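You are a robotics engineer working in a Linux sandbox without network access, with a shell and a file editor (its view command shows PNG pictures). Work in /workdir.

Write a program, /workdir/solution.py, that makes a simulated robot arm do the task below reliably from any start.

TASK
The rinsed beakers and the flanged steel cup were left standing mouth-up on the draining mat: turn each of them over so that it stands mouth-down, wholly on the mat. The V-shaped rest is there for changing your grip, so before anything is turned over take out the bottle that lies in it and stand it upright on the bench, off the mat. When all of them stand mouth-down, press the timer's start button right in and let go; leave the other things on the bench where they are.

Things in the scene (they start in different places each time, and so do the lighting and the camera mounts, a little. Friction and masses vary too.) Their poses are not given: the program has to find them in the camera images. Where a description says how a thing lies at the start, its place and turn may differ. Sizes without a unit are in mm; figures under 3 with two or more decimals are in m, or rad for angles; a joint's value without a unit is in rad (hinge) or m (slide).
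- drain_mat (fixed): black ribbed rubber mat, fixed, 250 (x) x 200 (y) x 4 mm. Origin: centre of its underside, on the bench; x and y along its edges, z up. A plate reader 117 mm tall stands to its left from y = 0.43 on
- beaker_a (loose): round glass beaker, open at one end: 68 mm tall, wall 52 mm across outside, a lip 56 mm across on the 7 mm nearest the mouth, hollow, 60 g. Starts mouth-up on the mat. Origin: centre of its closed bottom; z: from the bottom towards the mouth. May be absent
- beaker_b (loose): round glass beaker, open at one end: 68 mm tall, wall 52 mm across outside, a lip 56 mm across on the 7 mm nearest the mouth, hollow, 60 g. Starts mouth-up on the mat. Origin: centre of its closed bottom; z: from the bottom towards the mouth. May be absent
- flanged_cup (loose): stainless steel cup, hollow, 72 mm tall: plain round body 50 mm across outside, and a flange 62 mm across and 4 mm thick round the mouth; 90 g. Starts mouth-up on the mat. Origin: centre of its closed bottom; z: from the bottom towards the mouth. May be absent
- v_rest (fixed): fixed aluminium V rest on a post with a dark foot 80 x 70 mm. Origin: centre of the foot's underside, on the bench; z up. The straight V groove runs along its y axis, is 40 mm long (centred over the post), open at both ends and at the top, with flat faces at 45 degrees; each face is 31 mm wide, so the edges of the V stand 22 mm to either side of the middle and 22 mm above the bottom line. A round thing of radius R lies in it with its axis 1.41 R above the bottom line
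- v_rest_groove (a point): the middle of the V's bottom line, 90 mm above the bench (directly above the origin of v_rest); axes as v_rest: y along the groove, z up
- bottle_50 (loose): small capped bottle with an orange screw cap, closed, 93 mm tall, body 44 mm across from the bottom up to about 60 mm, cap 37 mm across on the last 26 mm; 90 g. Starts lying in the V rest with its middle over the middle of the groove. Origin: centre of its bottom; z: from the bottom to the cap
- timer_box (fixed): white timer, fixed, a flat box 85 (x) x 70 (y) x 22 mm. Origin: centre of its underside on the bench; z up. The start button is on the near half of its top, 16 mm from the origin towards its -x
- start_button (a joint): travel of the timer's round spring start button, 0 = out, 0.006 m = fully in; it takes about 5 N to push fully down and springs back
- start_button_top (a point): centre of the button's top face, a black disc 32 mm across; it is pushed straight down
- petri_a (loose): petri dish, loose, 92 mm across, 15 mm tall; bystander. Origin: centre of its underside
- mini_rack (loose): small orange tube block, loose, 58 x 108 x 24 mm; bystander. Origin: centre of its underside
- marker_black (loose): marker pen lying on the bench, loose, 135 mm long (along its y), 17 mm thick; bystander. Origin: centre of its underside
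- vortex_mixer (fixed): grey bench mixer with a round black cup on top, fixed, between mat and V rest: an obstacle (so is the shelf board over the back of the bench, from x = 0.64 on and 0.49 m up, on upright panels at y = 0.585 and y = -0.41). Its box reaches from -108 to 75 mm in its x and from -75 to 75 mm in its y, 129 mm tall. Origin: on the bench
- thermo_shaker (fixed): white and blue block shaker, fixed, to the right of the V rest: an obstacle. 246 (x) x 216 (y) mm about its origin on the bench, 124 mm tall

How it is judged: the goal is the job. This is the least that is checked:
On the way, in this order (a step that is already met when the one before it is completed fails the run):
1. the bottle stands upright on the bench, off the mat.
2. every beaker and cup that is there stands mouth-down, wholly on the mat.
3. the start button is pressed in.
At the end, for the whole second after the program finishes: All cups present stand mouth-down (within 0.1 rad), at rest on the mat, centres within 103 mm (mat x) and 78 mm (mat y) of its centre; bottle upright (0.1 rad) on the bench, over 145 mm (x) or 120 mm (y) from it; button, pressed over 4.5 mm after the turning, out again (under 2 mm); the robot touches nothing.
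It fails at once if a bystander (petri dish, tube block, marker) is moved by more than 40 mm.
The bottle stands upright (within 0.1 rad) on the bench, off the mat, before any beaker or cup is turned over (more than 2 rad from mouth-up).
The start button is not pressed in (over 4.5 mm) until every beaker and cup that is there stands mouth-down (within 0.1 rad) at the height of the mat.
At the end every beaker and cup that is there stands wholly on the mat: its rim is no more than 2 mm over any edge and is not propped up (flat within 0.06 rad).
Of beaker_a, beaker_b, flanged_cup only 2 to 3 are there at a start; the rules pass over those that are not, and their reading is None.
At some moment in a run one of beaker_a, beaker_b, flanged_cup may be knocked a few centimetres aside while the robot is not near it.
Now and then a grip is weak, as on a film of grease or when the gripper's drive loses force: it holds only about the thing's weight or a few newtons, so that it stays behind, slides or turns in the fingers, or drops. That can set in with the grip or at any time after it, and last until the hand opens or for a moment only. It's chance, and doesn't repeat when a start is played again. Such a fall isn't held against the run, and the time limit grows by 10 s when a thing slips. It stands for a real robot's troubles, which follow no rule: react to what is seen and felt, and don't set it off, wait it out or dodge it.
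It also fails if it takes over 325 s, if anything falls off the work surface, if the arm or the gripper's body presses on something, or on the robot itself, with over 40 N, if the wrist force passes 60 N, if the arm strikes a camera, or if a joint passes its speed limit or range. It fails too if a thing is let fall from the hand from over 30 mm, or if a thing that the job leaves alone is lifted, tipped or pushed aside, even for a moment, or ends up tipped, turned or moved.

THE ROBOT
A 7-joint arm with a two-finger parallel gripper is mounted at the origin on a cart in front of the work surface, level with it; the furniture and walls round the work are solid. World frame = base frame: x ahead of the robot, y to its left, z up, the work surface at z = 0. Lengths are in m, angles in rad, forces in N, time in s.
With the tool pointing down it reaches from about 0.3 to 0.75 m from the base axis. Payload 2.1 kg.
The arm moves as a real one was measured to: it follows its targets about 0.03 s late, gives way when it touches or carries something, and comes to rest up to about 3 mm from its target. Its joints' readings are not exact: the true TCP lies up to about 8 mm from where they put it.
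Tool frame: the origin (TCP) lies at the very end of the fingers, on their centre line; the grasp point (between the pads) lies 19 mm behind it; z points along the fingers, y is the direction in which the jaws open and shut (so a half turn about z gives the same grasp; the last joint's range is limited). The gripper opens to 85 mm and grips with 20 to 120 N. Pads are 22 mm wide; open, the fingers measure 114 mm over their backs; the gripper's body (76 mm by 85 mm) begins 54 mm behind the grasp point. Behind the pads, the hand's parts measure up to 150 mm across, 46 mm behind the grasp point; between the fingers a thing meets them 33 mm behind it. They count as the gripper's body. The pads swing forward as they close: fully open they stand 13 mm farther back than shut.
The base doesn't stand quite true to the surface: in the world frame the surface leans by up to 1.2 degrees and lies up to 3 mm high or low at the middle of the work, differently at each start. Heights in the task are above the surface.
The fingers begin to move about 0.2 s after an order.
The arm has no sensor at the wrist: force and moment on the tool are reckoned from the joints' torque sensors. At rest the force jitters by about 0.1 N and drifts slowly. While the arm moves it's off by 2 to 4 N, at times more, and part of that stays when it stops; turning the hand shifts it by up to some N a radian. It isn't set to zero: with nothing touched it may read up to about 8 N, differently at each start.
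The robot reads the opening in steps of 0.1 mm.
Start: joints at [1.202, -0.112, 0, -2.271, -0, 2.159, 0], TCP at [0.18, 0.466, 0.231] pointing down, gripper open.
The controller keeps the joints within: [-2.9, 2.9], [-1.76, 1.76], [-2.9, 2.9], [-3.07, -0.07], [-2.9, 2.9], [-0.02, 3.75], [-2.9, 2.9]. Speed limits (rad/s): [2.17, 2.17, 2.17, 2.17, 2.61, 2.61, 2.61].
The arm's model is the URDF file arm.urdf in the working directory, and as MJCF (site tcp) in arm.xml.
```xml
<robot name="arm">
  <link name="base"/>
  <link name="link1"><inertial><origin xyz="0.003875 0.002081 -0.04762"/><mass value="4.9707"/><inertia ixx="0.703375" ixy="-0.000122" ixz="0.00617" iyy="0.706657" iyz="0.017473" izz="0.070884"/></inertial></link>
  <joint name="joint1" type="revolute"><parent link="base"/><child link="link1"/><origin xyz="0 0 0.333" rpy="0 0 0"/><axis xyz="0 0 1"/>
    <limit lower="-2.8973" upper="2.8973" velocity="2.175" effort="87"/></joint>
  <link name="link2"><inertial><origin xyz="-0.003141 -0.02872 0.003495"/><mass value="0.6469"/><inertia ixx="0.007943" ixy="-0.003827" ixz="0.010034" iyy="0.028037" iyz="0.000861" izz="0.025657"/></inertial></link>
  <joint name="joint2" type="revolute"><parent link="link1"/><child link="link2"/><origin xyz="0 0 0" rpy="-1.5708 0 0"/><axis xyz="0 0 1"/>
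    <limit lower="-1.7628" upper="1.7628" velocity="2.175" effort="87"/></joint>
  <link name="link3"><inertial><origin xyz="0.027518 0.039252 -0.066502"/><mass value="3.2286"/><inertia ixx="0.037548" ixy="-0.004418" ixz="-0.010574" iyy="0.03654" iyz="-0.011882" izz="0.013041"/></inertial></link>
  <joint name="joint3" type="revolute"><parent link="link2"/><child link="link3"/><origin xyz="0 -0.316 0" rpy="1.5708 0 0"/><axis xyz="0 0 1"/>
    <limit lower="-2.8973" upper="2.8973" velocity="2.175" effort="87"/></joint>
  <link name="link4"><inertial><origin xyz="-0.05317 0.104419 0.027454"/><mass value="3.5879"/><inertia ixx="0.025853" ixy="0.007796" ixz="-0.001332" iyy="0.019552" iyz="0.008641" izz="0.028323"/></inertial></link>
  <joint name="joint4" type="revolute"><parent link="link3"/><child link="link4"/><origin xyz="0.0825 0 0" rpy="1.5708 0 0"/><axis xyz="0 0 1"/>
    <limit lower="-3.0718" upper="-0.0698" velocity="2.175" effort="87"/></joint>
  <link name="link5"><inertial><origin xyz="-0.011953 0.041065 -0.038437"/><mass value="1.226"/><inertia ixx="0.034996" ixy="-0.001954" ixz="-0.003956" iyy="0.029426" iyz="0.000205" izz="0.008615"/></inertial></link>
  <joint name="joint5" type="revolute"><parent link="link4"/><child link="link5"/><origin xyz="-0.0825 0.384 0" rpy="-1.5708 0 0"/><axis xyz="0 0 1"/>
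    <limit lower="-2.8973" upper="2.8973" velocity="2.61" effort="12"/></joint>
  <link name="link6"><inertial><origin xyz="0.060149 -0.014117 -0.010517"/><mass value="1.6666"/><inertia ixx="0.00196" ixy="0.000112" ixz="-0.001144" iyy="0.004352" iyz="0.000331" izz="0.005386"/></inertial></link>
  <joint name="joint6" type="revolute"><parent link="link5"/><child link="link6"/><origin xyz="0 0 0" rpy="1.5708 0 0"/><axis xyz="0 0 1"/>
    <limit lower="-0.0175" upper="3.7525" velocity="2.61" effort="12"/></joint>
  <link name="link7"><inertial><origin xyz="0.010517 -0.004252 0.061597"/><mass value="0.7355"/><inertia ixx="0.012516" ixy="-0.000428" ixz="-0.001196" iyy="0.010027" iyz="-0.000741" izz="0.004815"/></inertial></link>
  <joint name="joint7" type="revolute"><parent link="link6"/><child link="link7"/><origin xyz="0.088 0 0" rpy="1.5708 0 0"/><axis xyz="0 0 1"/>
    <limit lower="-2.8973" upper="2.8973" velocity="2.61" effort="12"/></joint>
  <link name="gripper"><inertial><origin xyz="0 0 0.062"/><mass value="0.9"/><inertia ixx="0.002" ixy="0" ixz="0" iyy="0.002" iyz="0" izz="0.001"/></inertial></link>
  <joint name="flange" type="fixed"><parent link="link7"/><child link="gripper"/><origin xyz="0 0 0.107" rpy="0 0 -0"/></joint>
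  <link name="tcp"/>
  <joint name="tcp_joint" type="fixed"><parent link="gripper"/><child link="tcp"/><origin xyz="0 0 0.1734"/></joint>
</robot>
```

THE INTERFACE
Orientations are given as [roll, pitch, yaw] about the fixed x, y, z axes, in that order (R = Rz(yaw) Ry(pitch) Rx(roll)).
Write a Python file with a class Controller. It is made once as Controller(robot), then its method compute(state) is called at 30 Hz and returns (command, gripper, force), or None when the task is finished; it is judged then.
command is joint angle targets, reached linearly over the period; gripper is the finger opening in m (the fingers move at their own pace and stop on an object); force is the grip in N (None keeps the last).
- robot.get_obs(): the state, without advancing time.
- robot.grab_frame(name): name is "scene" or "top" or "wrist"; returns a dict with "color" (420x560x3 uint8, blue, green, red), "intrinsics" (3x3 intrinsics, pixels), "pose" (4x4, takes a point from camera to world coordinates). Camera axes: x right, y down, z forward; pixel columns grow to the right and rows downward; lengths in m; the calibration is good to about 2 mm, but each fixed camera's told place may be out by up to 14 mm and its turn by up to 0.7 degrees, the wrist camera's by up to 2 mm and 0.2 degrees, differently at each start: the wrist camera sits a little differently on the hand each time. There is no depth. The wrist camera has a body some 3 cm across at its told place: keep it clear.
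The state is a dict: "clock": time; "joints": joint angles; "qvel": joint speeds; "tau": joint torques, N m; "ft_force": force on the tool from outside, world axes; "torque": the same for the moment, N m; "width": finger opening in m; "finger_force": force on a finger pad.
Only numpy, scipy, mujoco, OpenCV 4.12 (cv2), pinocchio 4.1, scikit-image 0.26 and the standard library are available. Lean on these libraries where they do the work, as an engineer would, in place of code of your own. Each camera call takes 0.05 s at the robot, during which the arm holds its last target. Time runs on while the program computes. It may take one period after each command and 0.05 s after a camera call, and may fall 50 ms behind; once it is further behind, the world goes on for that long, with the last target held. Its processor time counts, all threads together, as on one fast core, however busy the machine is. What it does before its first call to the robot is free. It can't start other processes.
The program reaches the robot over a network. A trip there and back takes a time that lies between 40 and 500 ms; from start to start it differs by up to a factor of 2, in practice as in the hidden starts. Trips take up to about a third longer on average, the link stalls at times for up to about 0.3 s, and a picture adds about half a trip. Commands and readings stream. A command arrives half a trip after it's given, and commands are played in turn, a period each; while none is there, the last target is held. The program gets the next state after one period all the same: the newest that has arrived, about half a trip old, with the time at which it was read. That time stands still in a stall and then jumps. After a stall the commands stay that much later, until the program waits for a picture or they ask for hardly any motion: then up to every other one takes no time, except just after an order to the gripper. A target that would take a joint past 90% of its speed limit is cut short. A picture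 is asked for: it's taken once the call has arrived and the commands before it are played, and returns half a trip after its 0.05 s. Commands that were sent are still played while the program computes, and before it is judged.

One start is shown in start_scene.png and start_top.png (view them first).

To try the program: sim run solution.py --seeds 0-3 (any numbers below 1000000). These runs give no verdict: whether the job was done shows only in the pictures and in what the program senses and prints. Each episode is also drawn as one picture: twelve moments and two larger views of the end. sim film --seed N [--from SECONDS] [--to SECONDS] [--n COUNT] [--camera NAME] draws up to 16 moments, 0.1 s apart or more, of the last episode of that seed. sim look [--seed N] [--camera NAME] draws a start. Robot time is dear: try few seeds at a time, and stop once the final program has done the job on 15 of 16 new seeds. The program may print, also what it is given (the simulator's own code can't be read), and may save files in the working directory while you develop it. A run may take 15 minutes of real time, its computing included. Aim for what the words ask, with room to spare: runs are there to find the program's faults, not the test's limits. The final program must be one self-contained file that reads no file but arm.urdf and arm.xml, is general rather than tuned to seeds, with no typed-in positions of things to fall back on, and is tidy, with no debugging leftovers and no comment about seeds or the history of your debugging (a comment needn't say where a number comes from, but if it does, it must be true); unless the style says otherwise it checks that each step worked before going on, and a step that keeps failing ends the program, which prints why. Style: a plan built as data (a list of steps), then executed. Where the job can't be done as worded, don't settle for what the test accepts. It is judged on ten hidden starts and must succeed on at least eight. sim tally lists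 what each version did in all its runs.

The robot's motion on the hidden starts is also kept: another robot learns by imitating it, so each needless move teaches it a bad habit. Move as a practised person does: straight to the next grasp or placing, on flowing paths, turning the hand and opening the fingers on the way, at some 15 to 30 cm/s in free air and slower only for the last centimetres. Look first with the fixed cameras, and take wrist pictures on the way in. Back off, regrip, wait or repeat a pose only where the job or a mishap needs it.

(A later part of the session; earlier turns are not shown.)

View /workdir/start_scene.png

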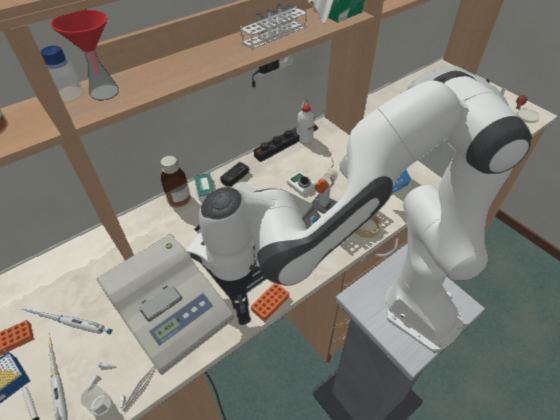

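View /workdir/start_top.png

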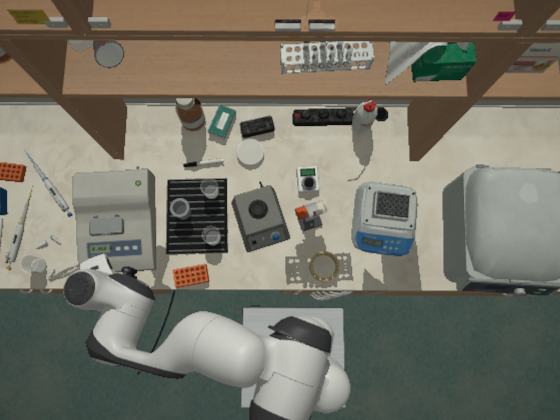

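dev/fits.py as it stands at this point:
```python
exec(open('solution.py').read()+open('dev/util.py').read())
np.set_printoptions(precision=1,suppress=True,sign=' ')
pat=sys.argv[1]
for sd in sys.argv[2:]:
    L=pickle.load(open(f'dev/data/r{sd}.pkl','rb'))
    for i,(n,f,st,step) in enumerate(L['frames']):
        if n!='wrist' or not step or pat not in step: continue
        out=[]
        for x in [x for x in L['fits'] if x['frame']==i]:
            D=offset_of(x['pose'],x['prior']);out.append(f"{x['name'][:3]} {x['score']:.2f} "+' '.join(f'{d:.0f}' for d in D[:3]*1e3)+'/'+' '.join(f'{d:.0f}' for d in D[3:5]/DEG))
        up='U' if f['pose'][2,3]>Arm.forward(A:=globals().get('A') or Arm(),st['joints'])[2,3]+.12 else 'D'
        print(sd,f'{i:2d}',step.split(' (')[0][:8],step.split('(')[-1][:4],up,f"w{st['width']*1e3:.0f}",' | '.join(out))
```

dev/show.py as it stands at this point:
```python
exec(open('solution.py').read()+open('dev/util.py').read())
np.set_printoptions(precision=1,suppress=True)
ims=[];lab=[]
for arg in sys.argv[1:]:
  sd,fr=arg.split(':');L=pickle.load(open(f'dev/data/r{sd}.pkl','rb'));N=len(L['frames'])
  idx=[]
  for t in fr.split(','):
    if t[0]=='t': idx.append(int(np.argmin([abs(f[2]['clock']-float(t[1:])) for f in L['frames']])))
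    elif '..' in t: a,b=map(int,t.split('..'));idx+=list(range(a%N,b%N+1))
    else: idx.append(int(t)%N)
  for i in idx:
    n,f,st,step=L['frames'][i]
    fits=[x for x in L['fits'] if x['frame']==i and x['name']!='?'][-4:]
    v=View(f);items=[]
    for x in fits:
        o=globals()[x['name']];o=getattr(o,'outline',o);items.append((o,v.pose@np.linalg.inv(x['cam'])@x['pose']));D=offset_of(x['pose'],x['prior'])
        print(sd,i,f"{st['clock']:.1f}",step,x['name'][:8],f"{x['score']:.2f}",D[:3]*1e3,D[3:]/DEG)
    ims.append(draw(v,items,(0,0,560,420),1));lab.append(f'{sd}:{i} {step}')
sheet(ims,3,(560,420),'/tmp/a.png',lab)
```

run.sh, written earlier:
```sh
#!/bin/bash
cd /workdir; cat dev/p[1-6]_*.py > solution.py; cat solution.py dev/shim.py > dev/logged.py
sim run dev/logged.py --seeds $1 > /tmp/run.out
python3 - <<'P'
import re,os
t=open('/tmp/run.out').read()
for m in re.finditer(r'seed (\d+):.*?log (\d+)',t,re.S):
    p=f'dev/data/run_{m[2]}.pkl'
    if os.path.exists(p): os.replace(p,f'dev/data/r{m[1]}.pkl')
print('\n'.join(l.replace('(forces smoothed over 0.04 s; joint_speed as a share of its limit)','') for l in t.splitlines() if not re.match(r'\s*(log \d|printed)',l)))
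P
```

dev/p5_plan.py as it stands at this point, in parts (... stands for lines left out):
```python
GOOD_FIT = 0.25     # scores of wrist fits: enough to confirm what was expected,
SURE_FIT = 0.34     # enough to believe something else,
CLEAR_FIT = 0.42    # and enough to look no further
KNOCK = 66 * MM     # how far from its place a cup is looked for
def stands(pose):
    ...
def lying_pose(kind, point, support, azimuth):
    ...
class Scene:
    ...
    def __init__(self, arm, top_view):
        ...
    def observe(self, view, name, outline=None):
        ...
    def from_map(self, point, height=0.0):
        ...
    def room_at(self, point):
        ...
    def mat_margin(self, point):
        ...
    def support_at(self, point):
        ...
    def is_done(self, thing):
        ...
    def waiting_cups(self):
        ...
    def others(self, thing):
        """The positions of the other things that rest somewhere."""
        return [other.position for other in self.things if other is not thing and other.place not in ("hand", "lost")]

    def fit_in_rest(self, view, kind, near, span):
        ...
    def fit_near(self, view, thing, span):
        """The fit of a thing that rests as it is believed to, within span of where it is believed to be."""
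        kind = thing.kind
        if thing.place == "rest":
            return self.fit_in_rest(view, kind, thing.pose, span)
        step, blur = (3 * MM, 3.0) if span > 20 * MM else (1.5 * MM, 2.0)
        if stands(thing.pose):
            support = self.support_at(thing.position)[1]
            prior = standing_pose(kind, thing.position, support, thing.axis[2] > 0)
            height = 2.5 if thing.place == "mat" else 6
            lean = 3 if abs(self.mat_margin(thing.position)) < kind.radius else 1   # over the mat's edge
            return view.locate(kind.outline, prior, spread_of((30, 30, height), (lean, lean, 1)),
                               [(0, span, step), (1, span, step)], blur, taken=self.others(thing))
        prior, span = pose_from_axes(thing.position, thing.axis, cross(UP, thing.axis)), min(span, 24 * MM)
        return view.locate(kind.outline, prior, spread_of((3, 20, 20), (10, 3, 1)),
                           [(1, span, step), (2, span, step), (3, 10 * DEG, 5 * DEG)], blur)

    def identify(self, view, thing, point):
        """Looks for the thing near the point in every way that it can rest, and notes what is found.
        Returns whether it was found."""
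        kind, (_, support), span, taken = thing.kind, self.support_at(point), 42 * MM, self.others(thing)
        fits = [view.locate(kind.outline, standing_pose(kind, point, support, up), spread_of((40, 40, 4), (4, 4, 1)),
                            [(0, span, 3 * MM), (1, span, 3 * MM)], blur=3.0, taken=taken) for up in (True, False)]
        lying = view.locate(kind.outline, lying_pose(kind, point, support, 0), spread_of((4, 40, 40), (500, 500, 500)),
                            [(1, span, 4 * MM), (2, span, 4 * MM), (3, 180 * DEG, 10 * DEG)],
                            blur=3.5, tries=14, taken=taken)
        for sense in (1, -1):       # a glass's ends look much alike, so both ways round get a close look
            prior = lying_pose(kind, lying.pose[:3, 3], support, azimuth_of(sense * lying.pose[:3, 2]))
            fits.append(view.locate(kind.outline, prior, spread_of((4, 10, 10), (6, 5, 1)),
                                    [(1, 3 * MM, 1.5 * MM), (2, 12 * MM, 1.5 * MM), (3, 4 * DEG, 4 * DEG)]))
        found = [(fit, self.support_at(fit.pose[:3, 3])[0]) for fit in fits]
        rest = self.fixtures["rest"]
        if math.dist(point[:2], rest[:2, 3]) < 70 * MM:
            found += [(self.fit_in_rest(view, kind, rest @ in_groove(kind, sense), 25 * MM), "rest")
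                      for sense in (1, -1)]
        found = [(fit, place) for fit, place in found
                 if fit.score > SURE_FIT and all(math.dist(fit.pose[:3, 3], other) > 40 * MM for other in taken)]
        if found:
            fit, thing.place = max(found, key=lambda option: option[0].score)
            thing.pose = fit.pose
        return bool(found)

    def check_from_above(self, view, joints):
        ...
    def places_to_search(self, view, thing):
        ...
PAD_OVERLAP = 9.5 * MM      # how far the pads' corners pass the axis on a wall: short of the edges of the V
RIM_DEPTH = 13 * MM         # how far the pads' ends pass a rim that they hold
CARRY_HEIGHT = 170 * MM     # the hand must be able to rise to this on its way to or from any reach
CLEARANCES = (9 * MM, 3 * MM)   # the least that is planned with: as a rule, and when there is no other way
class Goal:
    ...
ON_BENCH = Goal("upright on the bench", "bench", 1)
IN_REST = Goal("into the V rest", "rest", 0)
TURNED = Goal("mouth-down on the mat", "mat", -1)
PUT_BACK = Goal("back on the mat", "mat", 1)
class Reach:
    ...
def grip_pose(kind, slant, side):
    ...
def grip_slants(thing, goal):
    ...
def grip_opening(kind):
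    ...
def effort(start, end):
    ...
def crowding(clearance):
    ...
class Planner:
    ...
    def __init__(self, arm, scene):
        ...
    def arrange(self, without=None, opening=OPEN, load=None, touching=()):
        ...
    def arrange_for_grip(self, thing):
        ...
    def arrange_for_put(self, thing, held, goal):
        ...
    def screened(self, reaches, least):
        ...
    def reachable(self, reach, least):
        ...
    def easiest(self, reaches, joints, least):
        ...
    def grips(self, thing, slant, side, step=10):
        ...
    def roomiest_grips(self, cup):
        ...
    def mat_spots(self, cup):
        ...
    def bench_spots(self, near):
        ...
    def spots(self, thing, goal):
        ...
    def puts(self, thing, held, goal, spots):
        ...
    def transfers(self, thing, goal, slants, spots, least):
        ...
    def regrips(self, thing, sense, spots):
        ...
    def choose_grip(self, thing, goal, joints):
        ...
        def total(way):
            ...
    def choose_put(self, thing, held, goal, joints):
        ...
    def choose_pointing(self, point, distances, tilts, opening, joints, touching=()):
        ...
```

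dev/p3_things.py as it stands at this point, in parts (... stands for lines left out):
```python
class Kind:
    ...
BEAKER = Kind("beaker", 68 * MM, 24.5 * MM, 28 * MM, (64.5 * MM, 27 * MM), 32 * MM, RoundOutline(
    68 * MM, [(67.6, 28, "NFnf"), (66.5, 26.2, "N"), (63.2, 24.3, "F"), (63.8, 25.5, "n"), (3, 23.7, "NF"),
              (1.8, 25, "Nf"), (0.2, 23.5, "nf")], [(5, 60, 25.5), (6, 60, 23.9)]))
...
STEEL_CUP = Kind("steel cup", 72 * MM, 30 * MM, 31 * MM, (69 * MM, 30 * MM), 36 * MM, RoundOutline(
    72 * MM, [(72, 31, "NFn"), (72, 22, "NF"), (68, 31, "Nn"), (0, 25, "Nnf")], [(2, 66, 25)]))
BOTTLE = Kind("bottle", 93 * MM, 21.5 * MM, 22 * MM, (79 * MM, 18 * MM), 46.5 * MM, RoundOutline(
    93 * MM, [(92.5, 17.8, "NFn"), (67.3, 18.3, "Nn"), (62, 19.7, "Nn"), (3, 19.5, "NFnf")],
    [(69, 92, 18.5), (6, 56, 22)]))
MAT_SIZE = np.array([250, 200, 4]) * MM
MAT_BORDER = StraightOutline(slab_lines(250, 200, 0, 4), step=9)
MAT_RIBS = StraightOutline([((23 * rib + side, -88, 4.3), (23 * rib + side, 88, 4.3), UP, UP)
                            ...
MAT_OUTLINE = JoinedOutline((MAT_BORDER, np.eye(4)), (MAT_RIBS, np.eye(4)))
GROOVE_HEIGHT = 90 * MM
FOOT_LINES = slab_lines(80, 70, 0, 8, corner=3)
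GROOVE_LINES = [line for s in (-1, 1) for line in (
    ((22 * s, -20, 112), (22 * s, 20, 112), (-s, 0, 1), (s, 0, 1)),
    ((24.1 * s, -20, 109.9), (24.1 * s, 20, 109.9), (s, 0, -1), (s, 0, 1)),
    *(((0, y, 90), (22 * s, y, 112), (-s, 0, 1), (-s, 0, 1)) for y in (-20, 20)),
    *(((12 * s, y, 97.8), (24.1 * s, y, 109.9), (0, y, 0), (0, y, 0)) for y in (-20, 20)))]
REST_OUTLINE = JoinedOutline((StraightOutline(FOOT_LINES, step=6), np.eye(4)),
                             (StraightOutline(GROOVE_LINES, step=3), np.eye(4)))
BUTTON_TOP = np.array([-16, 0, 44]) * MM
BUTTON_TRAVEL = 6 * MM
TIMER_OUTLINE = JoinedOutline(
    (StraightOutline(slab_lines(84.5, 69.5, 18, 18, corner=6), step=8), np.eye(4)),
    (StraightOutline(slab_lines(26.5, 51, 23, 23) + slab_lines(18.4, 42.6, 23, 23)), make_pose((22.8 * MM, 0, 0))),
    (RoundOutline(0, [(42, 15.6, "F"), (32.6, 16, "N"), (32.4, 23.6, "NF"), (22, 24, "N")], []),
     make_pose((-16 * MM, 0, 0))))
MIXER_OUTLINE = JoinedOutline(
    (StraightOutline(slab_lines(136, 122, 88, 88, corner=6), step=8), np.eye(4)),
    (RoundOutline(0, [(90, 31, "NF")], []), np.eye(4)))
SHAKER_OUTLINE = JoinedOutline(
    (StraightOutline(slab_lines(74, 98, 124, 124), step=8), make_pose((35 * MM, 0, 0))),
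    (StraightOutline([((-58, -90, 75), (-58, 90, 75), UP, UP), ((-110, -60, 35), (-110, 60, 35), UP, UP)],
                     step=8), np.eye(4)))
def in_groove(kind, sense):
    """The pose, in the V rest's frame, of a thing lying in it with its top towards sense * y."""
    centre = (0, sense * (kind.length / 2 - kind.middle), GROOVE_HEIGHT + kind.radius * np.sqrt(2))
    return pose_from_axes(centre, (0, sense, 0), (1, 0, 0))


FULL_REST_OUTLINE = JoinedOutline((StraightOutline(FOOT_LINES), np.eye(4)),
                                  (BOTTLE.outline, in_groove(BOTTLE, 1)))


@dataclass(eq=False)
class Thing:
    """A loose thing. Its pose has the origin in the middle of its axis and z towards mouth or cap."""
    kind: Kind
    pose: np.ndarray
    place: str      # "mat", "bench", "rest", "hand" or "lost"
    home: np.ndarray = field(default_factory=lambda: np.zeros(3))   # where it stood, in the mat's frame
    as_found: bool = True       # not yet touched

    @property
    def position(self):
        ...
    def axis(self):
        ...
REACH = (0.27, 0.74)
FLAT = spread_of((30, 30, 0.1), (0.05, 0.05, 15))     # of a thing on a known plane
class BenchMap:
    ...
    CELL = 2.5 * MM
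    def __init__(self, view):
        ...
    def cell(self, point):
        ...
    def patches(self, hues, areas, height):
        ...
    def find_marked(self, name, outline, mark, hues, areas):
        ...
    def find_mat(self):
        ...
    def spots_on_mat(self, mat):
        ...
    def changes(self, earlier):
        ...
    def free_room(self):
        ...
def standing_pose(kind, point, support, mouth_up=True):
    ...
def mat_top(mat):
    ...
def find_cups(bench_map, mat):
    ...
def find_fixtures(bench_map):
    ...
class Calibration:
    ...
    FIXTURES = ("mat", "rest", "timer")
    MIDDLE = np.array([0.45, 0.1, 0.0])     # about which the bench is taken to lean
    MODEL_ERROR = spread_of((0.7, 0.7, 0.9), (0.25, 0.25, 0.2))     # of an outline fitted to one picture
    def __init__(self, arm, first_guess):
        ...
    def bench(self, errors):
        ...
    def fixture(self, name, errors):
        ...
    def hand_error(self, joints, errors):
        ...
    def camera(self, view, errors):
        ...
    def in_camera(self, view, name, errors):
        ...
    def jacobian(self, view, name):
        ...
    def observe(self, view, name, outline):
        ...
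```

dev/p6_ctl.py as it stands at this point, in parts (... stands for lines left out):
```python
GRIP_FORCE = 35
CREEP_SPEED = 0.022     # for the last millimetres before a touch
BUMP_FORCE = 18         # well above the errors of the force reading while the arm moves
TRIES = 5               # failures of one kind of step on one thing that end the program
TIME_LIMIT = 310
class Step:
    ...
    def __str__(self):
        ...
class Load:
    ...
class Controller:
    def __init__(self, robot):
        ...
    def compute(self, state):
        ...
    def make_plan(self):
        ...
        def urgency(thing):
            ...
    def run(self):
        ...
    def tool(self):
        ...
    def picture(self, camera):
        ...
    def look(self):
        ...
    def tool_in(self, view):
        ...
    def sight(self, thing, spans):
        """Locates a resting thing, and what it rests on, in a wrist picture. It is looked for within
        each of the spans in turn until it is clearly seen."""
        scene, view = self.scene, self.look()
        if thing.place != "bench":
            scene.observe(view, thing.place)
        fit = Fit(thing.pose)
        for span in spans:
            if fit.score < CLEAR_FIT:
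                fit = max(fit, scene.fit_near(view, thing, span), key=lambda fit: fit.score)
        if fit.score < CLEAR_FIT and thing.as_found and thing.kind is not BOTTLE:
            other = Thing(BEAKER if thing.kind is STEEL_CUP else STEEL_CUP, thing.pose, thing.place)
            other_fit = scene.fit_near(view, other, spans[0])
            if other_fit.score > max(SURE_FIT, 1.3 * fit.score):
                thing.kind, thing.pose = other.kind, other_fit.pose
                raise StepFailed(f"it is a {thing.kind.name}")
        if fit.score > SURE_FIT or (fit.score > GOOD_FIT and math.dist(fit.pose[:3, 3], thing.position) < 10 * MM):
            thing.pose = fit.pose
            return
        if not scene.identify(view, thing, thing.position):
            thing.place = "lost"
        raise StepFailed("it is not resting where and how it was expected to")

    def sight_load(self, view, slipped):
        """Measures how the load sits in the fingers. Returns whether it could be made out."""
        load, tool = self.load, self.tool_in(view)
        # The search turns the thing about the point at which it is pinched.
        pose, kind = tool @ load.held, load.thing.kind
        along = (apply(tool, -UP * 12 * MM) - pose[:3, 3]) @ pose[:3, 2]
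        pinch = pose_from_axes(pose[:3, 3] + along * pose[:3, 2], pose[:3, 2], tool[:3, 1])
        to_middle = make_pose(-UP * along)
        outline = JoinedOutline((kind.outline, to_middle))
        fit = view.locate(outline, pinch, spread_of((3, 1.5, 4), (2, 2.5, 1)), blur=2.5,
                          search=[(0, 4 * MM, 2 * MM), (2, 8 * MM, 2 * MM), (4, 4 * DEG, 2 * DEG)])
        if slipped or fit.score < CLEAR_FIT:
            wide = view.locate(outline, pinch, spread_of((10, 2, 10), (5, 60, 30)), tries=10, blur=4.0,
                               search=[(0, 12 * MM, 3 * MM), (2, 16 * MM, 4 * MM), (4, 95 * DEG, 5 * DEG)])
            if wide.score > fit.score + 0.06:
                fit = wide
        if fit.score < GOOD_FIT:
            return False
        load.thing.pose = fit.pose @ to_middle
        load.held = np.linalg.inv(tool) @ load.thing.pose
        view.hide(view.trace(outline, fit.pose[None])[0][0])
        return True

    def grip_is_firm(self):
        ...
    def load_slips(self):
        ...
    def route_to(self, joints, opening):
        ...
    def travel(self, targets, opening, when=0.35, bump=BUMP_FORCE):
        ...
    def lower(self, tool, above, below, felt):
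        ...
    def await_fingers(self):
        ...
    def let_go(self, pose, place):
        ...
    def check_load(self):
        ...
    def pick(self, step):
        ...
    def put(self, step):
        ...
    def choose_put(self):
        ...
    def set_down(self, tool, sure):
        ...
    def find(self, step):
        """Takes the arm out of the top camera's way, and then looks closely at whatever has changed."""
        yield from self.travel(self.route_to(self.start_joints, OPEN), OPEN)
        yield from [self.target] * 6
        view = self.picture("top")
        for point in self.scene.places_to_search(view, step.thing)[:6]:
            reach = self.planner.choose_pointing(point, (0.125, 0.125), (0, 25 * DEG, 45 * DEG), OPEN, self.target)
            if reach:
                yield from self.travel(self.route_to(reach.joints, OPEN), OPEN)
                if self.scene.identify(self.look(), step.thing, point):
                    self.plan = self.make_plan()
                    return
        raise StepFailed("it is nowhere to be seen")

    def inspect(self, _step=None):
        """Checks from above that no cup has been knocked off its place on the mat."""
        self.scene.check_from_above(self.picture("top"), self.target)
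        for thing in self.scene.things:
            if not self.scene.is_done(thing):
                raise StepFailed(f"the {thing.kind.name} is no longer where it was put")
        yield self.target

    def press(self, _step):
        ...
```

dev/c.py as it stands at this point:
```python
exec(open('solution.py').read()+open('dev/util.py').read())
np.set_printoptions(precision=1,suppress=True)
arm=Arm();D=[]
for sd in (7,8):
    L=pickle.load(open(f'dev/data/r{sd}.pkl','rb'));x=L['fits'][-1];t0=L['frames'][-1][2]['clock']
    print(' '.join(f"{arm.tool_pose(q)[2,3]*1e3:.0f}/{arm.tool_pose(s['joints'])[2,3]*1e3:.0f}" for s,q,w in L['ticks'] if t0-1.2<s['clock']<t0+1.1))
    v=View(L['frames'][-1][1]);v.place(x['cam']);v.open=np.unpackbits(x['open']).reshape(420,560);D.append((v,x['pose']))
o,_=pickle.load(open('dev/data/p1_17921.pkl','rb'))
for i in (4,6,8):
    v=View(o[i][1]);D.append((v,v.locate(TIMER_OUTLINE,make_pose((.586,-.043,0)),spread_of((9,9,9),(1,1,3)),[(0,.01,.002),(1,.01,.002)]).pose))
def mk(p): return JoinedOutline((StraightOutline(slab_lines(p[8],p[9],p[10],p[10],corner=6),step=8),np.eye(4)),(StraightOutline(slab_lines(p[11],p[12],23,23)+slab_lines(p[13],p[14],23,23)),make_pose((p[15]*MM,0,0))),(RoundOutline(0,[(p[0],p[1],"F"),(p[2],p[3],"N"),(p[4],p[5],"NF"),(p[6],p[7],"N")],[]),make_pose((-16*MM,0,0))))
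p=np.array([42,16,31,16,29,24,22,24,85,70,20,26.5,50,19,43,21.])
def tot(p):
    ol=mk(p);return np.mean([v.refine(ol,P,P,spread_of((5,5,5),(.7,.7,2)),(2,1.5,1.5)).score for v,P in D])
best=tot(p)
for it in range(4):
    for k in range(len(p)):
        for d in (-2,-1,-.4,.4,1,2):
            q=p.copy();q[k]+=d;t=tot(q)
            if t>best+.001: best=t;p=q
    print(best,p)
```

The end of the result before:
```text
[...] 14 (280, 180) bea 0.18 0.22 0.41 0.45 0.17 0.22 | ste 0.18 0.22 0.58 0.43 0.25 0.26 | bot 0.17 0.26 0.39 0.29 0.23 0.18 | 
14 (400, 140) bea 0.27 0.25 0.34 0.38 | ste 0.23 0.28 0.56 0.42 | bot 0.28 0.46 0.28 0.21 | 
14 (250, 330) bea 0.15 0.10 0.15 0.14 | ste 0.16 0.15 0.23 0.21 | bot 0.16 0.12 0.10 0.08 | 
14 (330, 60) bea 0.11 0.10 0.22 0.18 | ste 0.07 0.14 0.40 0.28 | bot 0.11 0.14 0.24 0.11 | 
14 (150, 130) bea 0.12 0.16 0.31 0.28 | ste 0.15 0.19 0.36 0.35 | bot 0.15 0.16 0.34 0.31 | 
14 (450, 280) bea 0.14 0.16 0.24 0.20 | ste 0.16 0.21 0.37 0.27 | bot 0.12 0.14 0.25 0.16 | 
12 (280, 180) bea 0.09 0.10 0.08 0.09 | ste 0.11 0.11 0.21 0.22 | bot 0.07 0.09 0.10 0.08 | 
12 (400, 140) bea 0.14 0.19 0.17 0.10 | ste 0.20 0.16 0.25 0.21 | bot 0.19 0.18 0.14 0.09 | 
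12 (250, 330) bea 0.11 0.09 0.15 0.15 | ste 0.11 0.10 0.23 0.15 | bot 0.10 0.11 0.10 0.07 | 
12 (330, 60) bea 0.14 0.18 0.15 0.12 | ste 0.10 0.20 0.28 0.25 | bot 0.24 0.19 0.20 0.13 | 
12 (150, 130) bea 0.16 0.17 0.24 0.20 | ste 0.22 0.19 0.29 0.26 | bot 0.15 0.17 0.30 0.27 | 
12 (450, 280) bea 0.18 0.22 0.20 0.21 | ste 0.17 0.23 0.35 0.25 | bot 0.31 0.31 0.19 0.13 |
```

```bash
cd /workdir && python3 - <<'P'
p='dev/p5_plan.py';s=open(p).read()
s=s.replace('''        """Looks for the thing near the point in every way that it can rest, and notes what is found.
        Returns whether it was found."""
        kind, (_, support), span, taken = thing.kind, self.support_at(point), 42 * MM, self.others(thing)
''','''        """Looks for the thing near the point in every way that it can rest. Returns the best fit and its place."""
        kind, (_, support), span = thing.kind, self.support_at(point), 42 * MM
        # From above, the timer and the foot of the V rest have much the outline of a lying cup.
        taken = self.others(thing) + [self.fixtures[name][:3, 3] + 20 * MM * UP for name in ("rest", "timer")]
''')
s=s.replace('''        found = [(fit, place) for fit, place in found
                 if fit.score > SURE_FIT and all(math.dist(fit.pose[:3, 3], other) > 40 * MM for other in taken)]
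        if found:
            fit, thing.place = max(found, key=lambda option: option[0].score)
            thing.pose = fit.pose
        return bool(found)
''','''        found = [(fit, place) for fit, place in found
                 if all(math.dist(fit.pose[:3, 3], other) > 40 * MM for other in taken)]
        return max(found, key=lambda option: option[0].score, default=(Fit(thing.pose), "lost"))
''')
open(p,'w').write(s)
p='dev/p3_things.py';s=open(p).read()
s=s.replace('''    as_found: bool = True       # not yet touched
''','''    as_found: bool = True       # not yet touched
    has_fallen: bool = False    # so that it is not certain which end is which
''')
open(p,'w').write(s)
p='dev/p6_ctl.py';s=open(p).read()
i=s.index("        if fit.score < CLEAR_FIT and thing.as_found");j=s.index("    def sight_load(")
s=s[:i]+'''        rivals = []
        if fit.score < CLEAR_FIT and thing.as_found and thing.kind is not BOTTLE:
            rivals.append(Thing(BEAKER if thing.kind is STEEL_CUP else STEEL_CUP, thing.pose, thing.place))
        if thing.has_fallen:
            rivals.append(Thing(thing.kind, thing.pose @ make_pose(turn=(np.pi, 0, 0)), thing.place))
        for rival in rivals:
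            rival_fit = scene.fit_near(view, rival, 12 * MM)
            if rival_fit.score > max(SURE_FIT, fit.score + 0.04):
                thing.kind, thing.pose = rival.kind, rival_fit.pose
                raise StepFailed("it had been taken for another kind of cup, or for one the other way round")
        if fit.score > SURE_FIT or (fit.score > GOOD_FIT and math.dist(fit.pose[:3, 3], thing.position) < 10 * MM):
            thing.pose = fit.pose
            return
        fit, place = scene.identify(view, thing, thing.position)
        thing.pose, thing.place = (fit.pose, place) if fit.score > CLEAR_FIT else (thing.pose, "lost")
        thing.has_fallen = True
        raise StepFailed("it is not resting where and how it was expected to")

'''+s[j:]
i=s.index("        view = self.picture(\"top\")\n        for point");j=s.index("    def inspect(")
s=s[:i]+'''        thing, best, place = step.thing, Fit(step.thing.pose), "lost"
        for point in self.scene.places_to_search(self.picture("top"), thing)[:6]:
            reach = self.planner.choose_pointing(point, (0.125, 0.125), (0, 25 * DEG, 45 * DEG), OPEN, self.target)
            if reach and best.score < CLEAR_FIT:
                yield from self.travel(self.route_to(reach.joints, OPEN), OPEN)
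                found = self.scene.identify(self.look(), thing, point)
                best, place = max((best, place), found, key=lambda option: option[0].score)
        if best.score < SURE_FIT:
            raise StepFailed("it is nowhere to be seen")
        thing.pose, thing.place, thing.has_fallen = best.pose, place, True
        self.plan = self.make_plan()

'''+s[j:]
s=s.replace('''            reach = self.planner.choose_pointing(point, (0.125, 0.125), (0, 25 * DEG, 45 * DEG), OPEN, self.target)
            if reach and best.score < CLEAR_FIT:
''','''            if best.score > CLEAR_FIT:
                break
            reach = self.planner.choose_pointing(point, (0.125, 0.125), (0, 25 * DEG, 45 * DEG), OPEN, self.target)
            if reach:
''')
open(p,'w').write(s)
p='dev/p5_plan.py';s=open(p).read()
s=s.replace('''        return [other.position for other in self.things if other is not thing and other.place not in ("hand", "lost")]''','''        return [other.position for other in self.things
                if other.place not in ("hand", "lost") and math.dist(other.position, thing.position) > 1e-9]''')
open(p,'w').write(s)
P
python3 - <<'P'
# rival shares the thing's position; use identity-free exclusion only where needed
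p='/workdir/dev/p5_plan.py';s=open(p).read()
s=s.replace('''        return [other.position for other in self.things
                if other.place not in ("hand", "lost") and math.dist(other.position, thing.position) > 1e-9]''','''        return [other.position for other in self.things if other is not thing and other.place not in ("hand", "lost")]''')
s=s.replace('''[(0, span, step), (1, span, step)], blur, taken=self.others(thing))''','''[(0, span, step), (1, span, step)], blur, taken=self.others(thing) if wide else ())''')
s=s.replace('''        step, blur = (3 * MM, 3.0) if span > 20 * MM else (1.5 * MM, 2.0)
''','''        wide = span > 20 * MM
        step, blur = (3 * MM, 3.0) if wide else (1.5 * MM, 2.0)
''')
open(p,'w').write(s)
P
echo "dict(n=[1,2,3,4],t=(0.5,2.4),ticks=9,gap=0.012)" > dev/inject; dev/run.sh 15-18
```

```text
seed 15: ran (43.31 s, 3.02 s of it while the program computed)
  peaks : {'wrist_N': 15.25, 'joint_speed': 0.65}
    5.1 put bottle (upright on the bench): it has been felt to slip in the fingers
    33.2 INJECT 3 1.2 [487. 322. 202.]
    33.7 put steel cup (into the V rest): it has been felt to slip in the fingers
    34.3 put steel cup (into the V rest): it has dropped from the fingers
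    40.8 pick steel cup (into the V rest): there is no free grip on it
    40.8 pick steel cup (into the V rest): there is no free grip on it
    40.8 pick steel cup (into the V rest): there is no free grip on it
    40.8 pick steel cup (into the V rest): there is no free grip on it
    40.8 Stopped: pick steel cup (into the V rest) has failed 5 times, the last time because there is no free grip on it
    touch T+0.7 T+4.9 T-0.7
seed 16: ran (46.01 s, 2.51 s of it while the program computed)
  peaks : {'wrist_N': 13.19, 'joint_speed': 0.7}
    37.4 INJECT 4 0.8 [435.  -8. 217.]
    38.1 put beaker (mouth-down on the mat): it has dropped from the fingers
    43.7 pick beaker (into the V rest): there is no free grip on it
    43.7 pick beaker (into the V rest): there is no free grip on it
    43.7 pick beaker (into the V rest): there is no free grip on it
    43.7 pick beaker (into the V rest): there is no free grip on it
    43.7 Stopped: pick beaker (into the V rest) has failed 5 times, the last time because there is no free grip on it
    touch T+1.1 T-0.2 T+0.1 T-0.7
seed 17: ran (64.83 s, 6.6 s of it while the program computed)
  peaks : {'wrist_N': 10.95, 'joint_speed': 0.68}
    30.6 INJECT 3 2.2 [442. -19. 169.]
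    31.2 put steel cup (into the V rest): it has moved in the fingers
    32.0 put steel cup (into the V rest): it has dropped from the fingers
    45.1 pick steel cup (into the V rest): it is not resting where and how it was expected to
    56.2 pick steel cup (into the V rest): it is not resting where and how it was expected to
    62.4 pick steel cup (into the V rest): there is no free grip on it
    62.4 pick steel cup (into the V rest): there is no free grip on it
    62.4 Stopped: pick steel cup (into the V rest) has failed 5 times, the last time because there is no free grip on it
    touch T-1.3 T+0.3 T-1.8
seed 18: ran (68.66 s, 5.64 s of it while the program computed)
  peaks : {'wrist_N': 6.54, 'joint_speed': 0.63}
    31.6 INJECT 3 1.5 [466. 208. 205.]
    32.3 put beaker (into the V rest): it has dropped from the fingers
    38.1 find beaker: it is nowhere to be seen
    44.2 find beaker: it is nowhere to be seen
    54.0 find beaker: it is nowhere to be seen
    61.5 find beaker: it is nowhere to be seen
    66.1 Stopped: find beaker has failed 5 times, the last time because it is nowhere to be seen
    touch T+4.8 T+1.0 T-3.7
seed 15 drawn, picture: /workdir/pics/film_46_15.png
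seed 16 drawn, picture: /workdir/pics/film_46_16.png
seed 17 drawn, picture: /workdir/pics/film_46_17.png
seed 18 drawn, picture: /workdir/pics/film_46_18.png
4 run
```

```bash
cd /workdir && python3 dev/fits.py find 15 16 17 18; python3 dev/show.py 15:-2,-1 16:-2,-1 17:t36,t40,-1 18:t38,t49 >/dev/null
```

View /tmp/a.png

```text
15 17 find ste find U w85 STE 0.14 21 45 0/2 0 | STE 0.19 17 -44 -0/1 -1 | STE 0.35 -0 41 -29/71 15 | STE 0.22 0 3 2/-4 -1 | STE 0.30 0 -3 -2/-4 0 | STE 0.24 0 0 7/-0 -1 | STE 0.21 0 -1 -7/0 -0
15 18 find ste find U w85 STE 0.08 8 -35 0/-1 -1 | STE 0.18 18 -31 0/1 -1 | STE 0.33 0 -43 12/66 -8 | STE 0.33 -0 -6 -0/-0 -6 | STE 0.44 -0 4 0/-0 6 | STE 0.20 -0 -2 -8/0 0 | STE 0.22 -0 1 -17/0 -0
16 19 find bea find U w85 BEA 0.20 44 20 -1/0 1 | BEA 0.23 23 -16 0/-2 1 | BEA 0.47 -0 13 17/-13 -1 | BEA 0.47 -0 -0 0/-0 -1 | BEA 0.41 -2 -0 3/0 -1 | BEA 0.23 0 0 5/-0 0 | BEA 0.23 0 -0 -7/0 -0
17 16 find ste find U w85 STE 0.18 37 14 0/-3 1 | STE 0.22 33 -14 -0/-2 1 | STE 0.34 -1 -2 -42/122 114 | STE 0.24 -0 0 0/1 0 | STE 0.26 -1 0 -1/1 -1 | STE 0.23 0 0 19/-0 -0 | STE 0.24 0 -0 -19/-0 -0
17 17 find ste find U w85 STE 0.41 -4 6 -2/-2 -3 | STE 0.35 1 -8 -0/4 3 | STE 0.29 -0 6 33/-107 -2 | STE 0.31 -1 -8 -2/-0 -0 | STE 0.20 0 0 2/1 1 | STE 0.17 -1 -5 1/-0 -1 | STE 0.24 1 -5 11/-0 0
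17 18 find ste find U w85 STE 0.16 -14 -12 1/-1 -3 | STE 0.20 -12 6 -1/-1 1 | STE 0.42 0 -35 -1/-179 16 | STE 0.42 0 0 -0/-0 1 | STE 0.28 0 -2 -0/-0 -1
17 21 find ste find U w85 STE 0.16 -16 -12 1/-1 -2 | STE 0.19 -14 8 -1/-1 -0 | STE 0.41 0 -35 -3/-180 6 | STE 0.41 0 0 0/-0 -0 | STE 0.27 0 -0 -0/0 0
17 22 find ste find U w85 STE 0.38 -5 8 -1/0 -3 | STE 0.36 -0 -11 1/-1 5 | STE 0.34 -0 9 48/-107 -1 | STE 0.36 -0 -3 -0/-0 -0 | STE 0.30 -2 12 -1/-2 2 | STE 0.15 -1 -6 2/0 0 | STE 0.19 0 -3 11/-0 -0
17 23 find ste find U w85 STE 0.21 35 13 0/0 3 | STE 0.23 34 -14 0/-2 -0 | STE 0.32 -1 -2 -42/117 119 | STE 0.21 -1 0 0/1 1 | STE 0.24 -1 1 -0/1 -2 | STE 0.22 -0 0 22/-0 -0 | STE 0.25 0 -3 -19/0 -0
17 26 find ste find U w85 STE 0.40 -5 8 -2/-0 -3 | STE 0.36 1 -9 -0/3 3 | STE 0.36 1 16 3/72 7 | STE 0.23 1 -1 2/1 1 | STE 0.23 1 0 2/1 -2 | STE 0.14 -1 -5 1/0 -0 | STE 0.19 0 -3 11/-0 -0
17 27 find ste find U w85 STE 0.16 32 14 0/-1 -1 | STE 0.24 34 -15 -0/-2 0 | STE 0.34 -0 -2 -42/137 97 | STE 0.23 -1 0 0/0 1 | STE 0.24 -0 -0 -1/-0 -1 | STE 0.25 0 0 18/-0 -0 | STE 0.24 0 0 -19/0 -0
18 15 find bea find U w85 BEA 0.26 -6 20 1/7 -0 | BEA 0.23 -3 -21 1/1 -4 | BEA 0.26 0 24 4/-18 2 | BEA 0.26 0 0 -0/-0 1 | BEA 0.22 1 0 1/-0 1 | BEA 0.13 0 0 10/-0 -0 | BEA 0.13 1 -5 -15/0 0
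18 17 find bea find U w85 BEA 0.26 -6 20 0/6 -0 | BEA 0.24 -7 -20 0/4 5 | BEA 0.28 -0 12 -31/-18 25 | BEA 0.21 -2 0 6/-1 1 | BEA 0.20 -1 -0 -4/-1 -1 | BEA 0.12 0 0 9/-0 -0 | BEA 0.12 1 -6 -14/0 0
18 19 find bea find U w85 BEA 0.25 -5 20 0/7 0 | BEA 0.24 -3 -21 -1/2 -1 | BEA 0.30 0 12 -31/-18 26 | BEA 0.22 -2 0 0/-2 4 | BEA 0.22 -2 0 -4/-0 -1 | BEA 0.12 -0 -1 15/-0 -1 | BEA 0.14 1 -6 -15/0 0
18 20 find bea find U w85 BEA 0.19 10 -30 -0/-3 -2 | BEA 0.17 11 -40 -1/0 6 | BEA 0.31 -1 35 18/1 -5 | BEA 0.30 -0 0 2/-1 -3 | BEA 0.30 1 -2 10/-0 2
18 22 find bea find U w85 BEA 0.26 -5 19 0/8 1 | BEA 0.24 -2 -21 -1/3 -2 | BEA 0.29 -0 11 -32/-18 20 | BEA 0.21 -2 0 0/-2 4 | BEA 0.21 -1 -0 -5/-1 -1 | BEA 0.12 0 0 10/-0 -0 | BEA 0.13 0 0 -1/0 0
18 23 find bea find U w85 BEA 0.14 22 -37 -0/-2 -2 | BEA 0.15 -31 -5 -0/-1 -1 | BEA 0.30 -1 -29 27/-93 1 | BEA 0.30 -1 -0 -0/0 1 | BEA 0.28 -2 -0 0/0 -1
18 25 find bea find U w85 BEA 0.25 -6 20 1/6 -0 | BEA 0.23 -3 -20 -0/1 -4 | BEA 0.24 0 24 3/161 12 | BEA 0.24 0 -0 0/0 1 | BEA 0.24 1 0 1/0 0 | BEA 0.13 -0 0 15/-0 -1 | BEA 0.15 1 -5 -15/0 0
```

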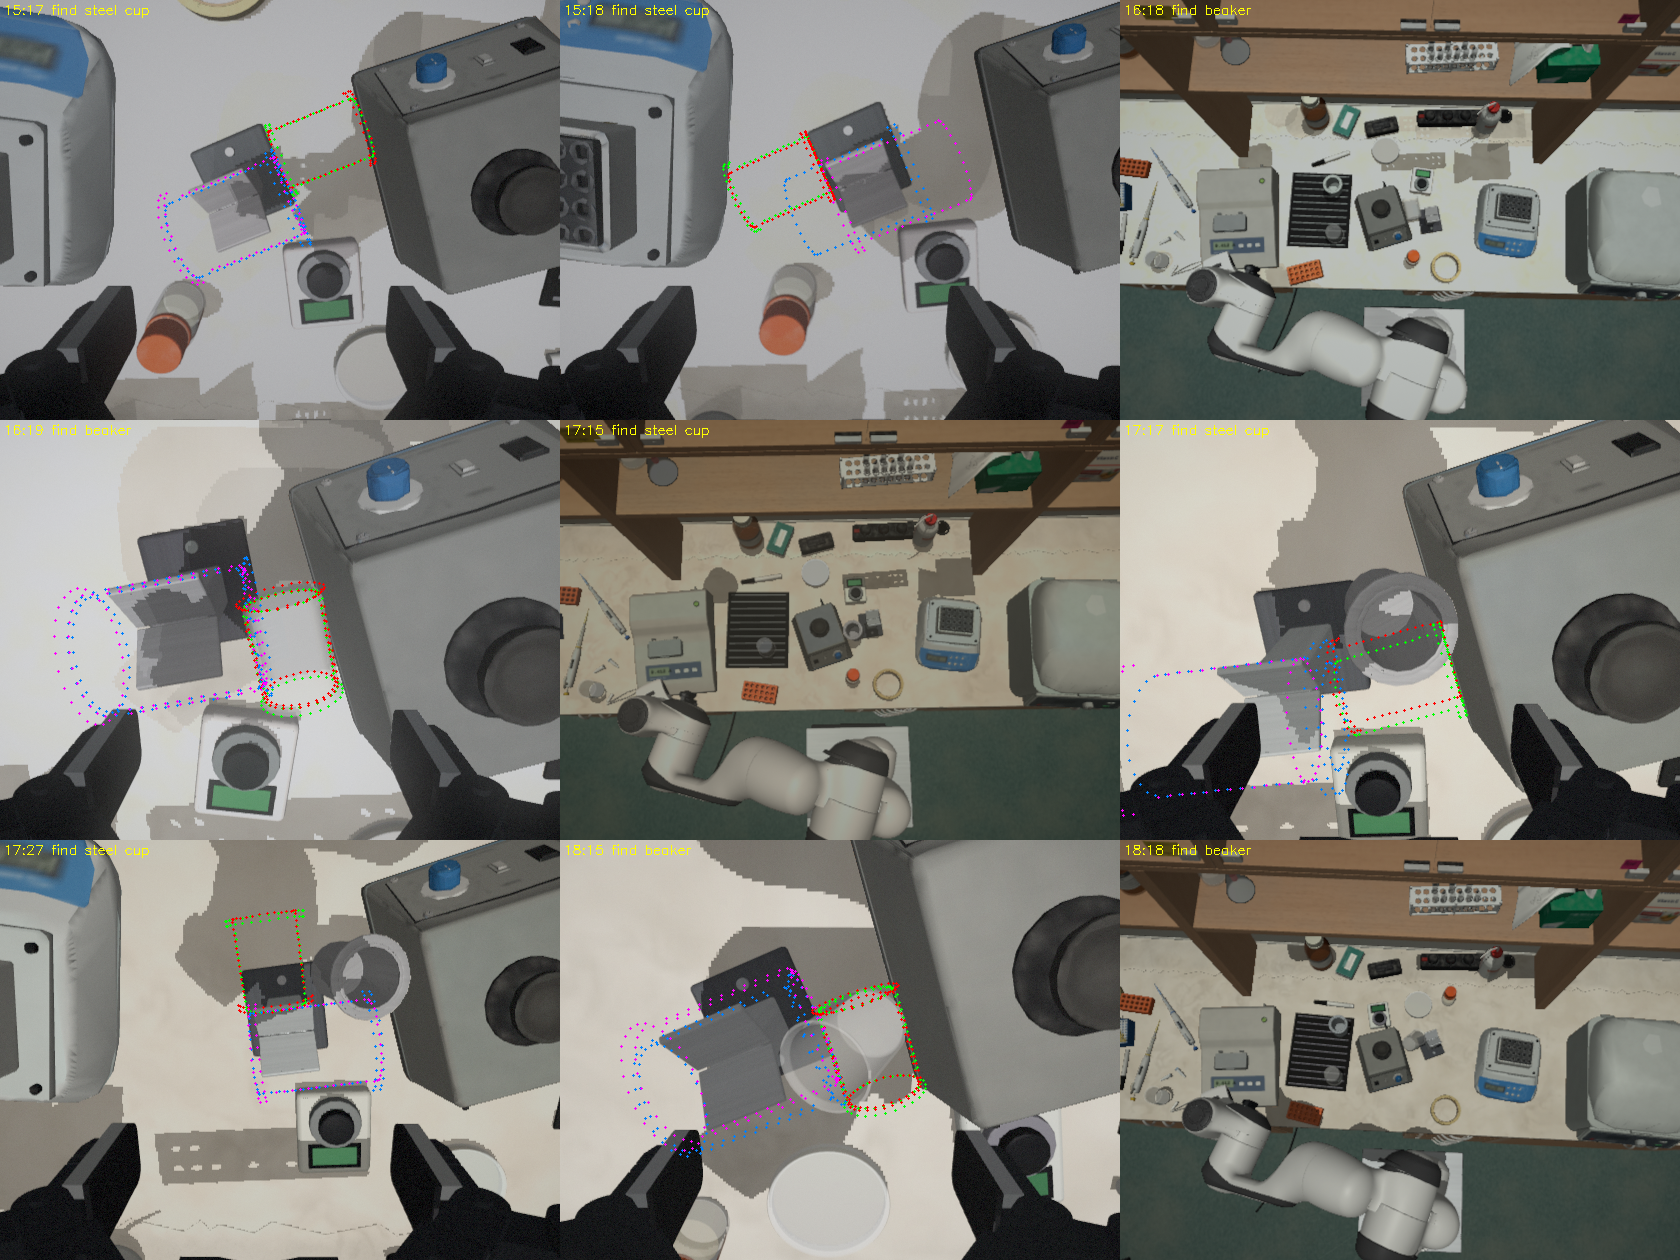

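```bash
cd /workdir && cat > /tmp/c.py <<'P'
exec(open('solution.py').read()+open('dev/util.py').read())
np.set_printoptions(precision=0,suppress=True)
A=Arm();ims=[]
for sd,fr in ((15,16),(16,18),(17,15),(18,14),(12,11),(14,13)):
    L=pickle.load(open(f'dev/data/r{sd}.pkl','rb'));S=Scene(A,View(L['frames'][1][1]));assert L['frames'][fr][0]=='top',sd
    v=View(L['frames'][fr][1]);B=BenchMap(v);E=S.bench_map
    now, then = (cv2.GaussianBlur(m.color.astype(np.float32), (0, 0), 0.8) ** 2 / 255 for m in (B, E))
    ex=np.median(now[B.reachable] / (then[B.reachable] + 0.1), axis=0);d=np.abs(now-then*ex).max(-1)>5
    im=B.color.copy();im2=im.copy();im2[d]=(0,0,255)
    for p in B.changes(E): cv2.circle(im2,B.cell(p)[::-1],5,(0,255,0),2)
    for p in B.spots_on_mat(S.as_mapped['mat']): cv2.circle(im2,B.cell(p)[::-1],5,(255,255,0),2)
    ims+=[im[::-1,::-1],im2[::-1,::-1]]
sheet(ims,4,(440,260))
P
python3 /tmp/c.py
```

View /tmp/a.png

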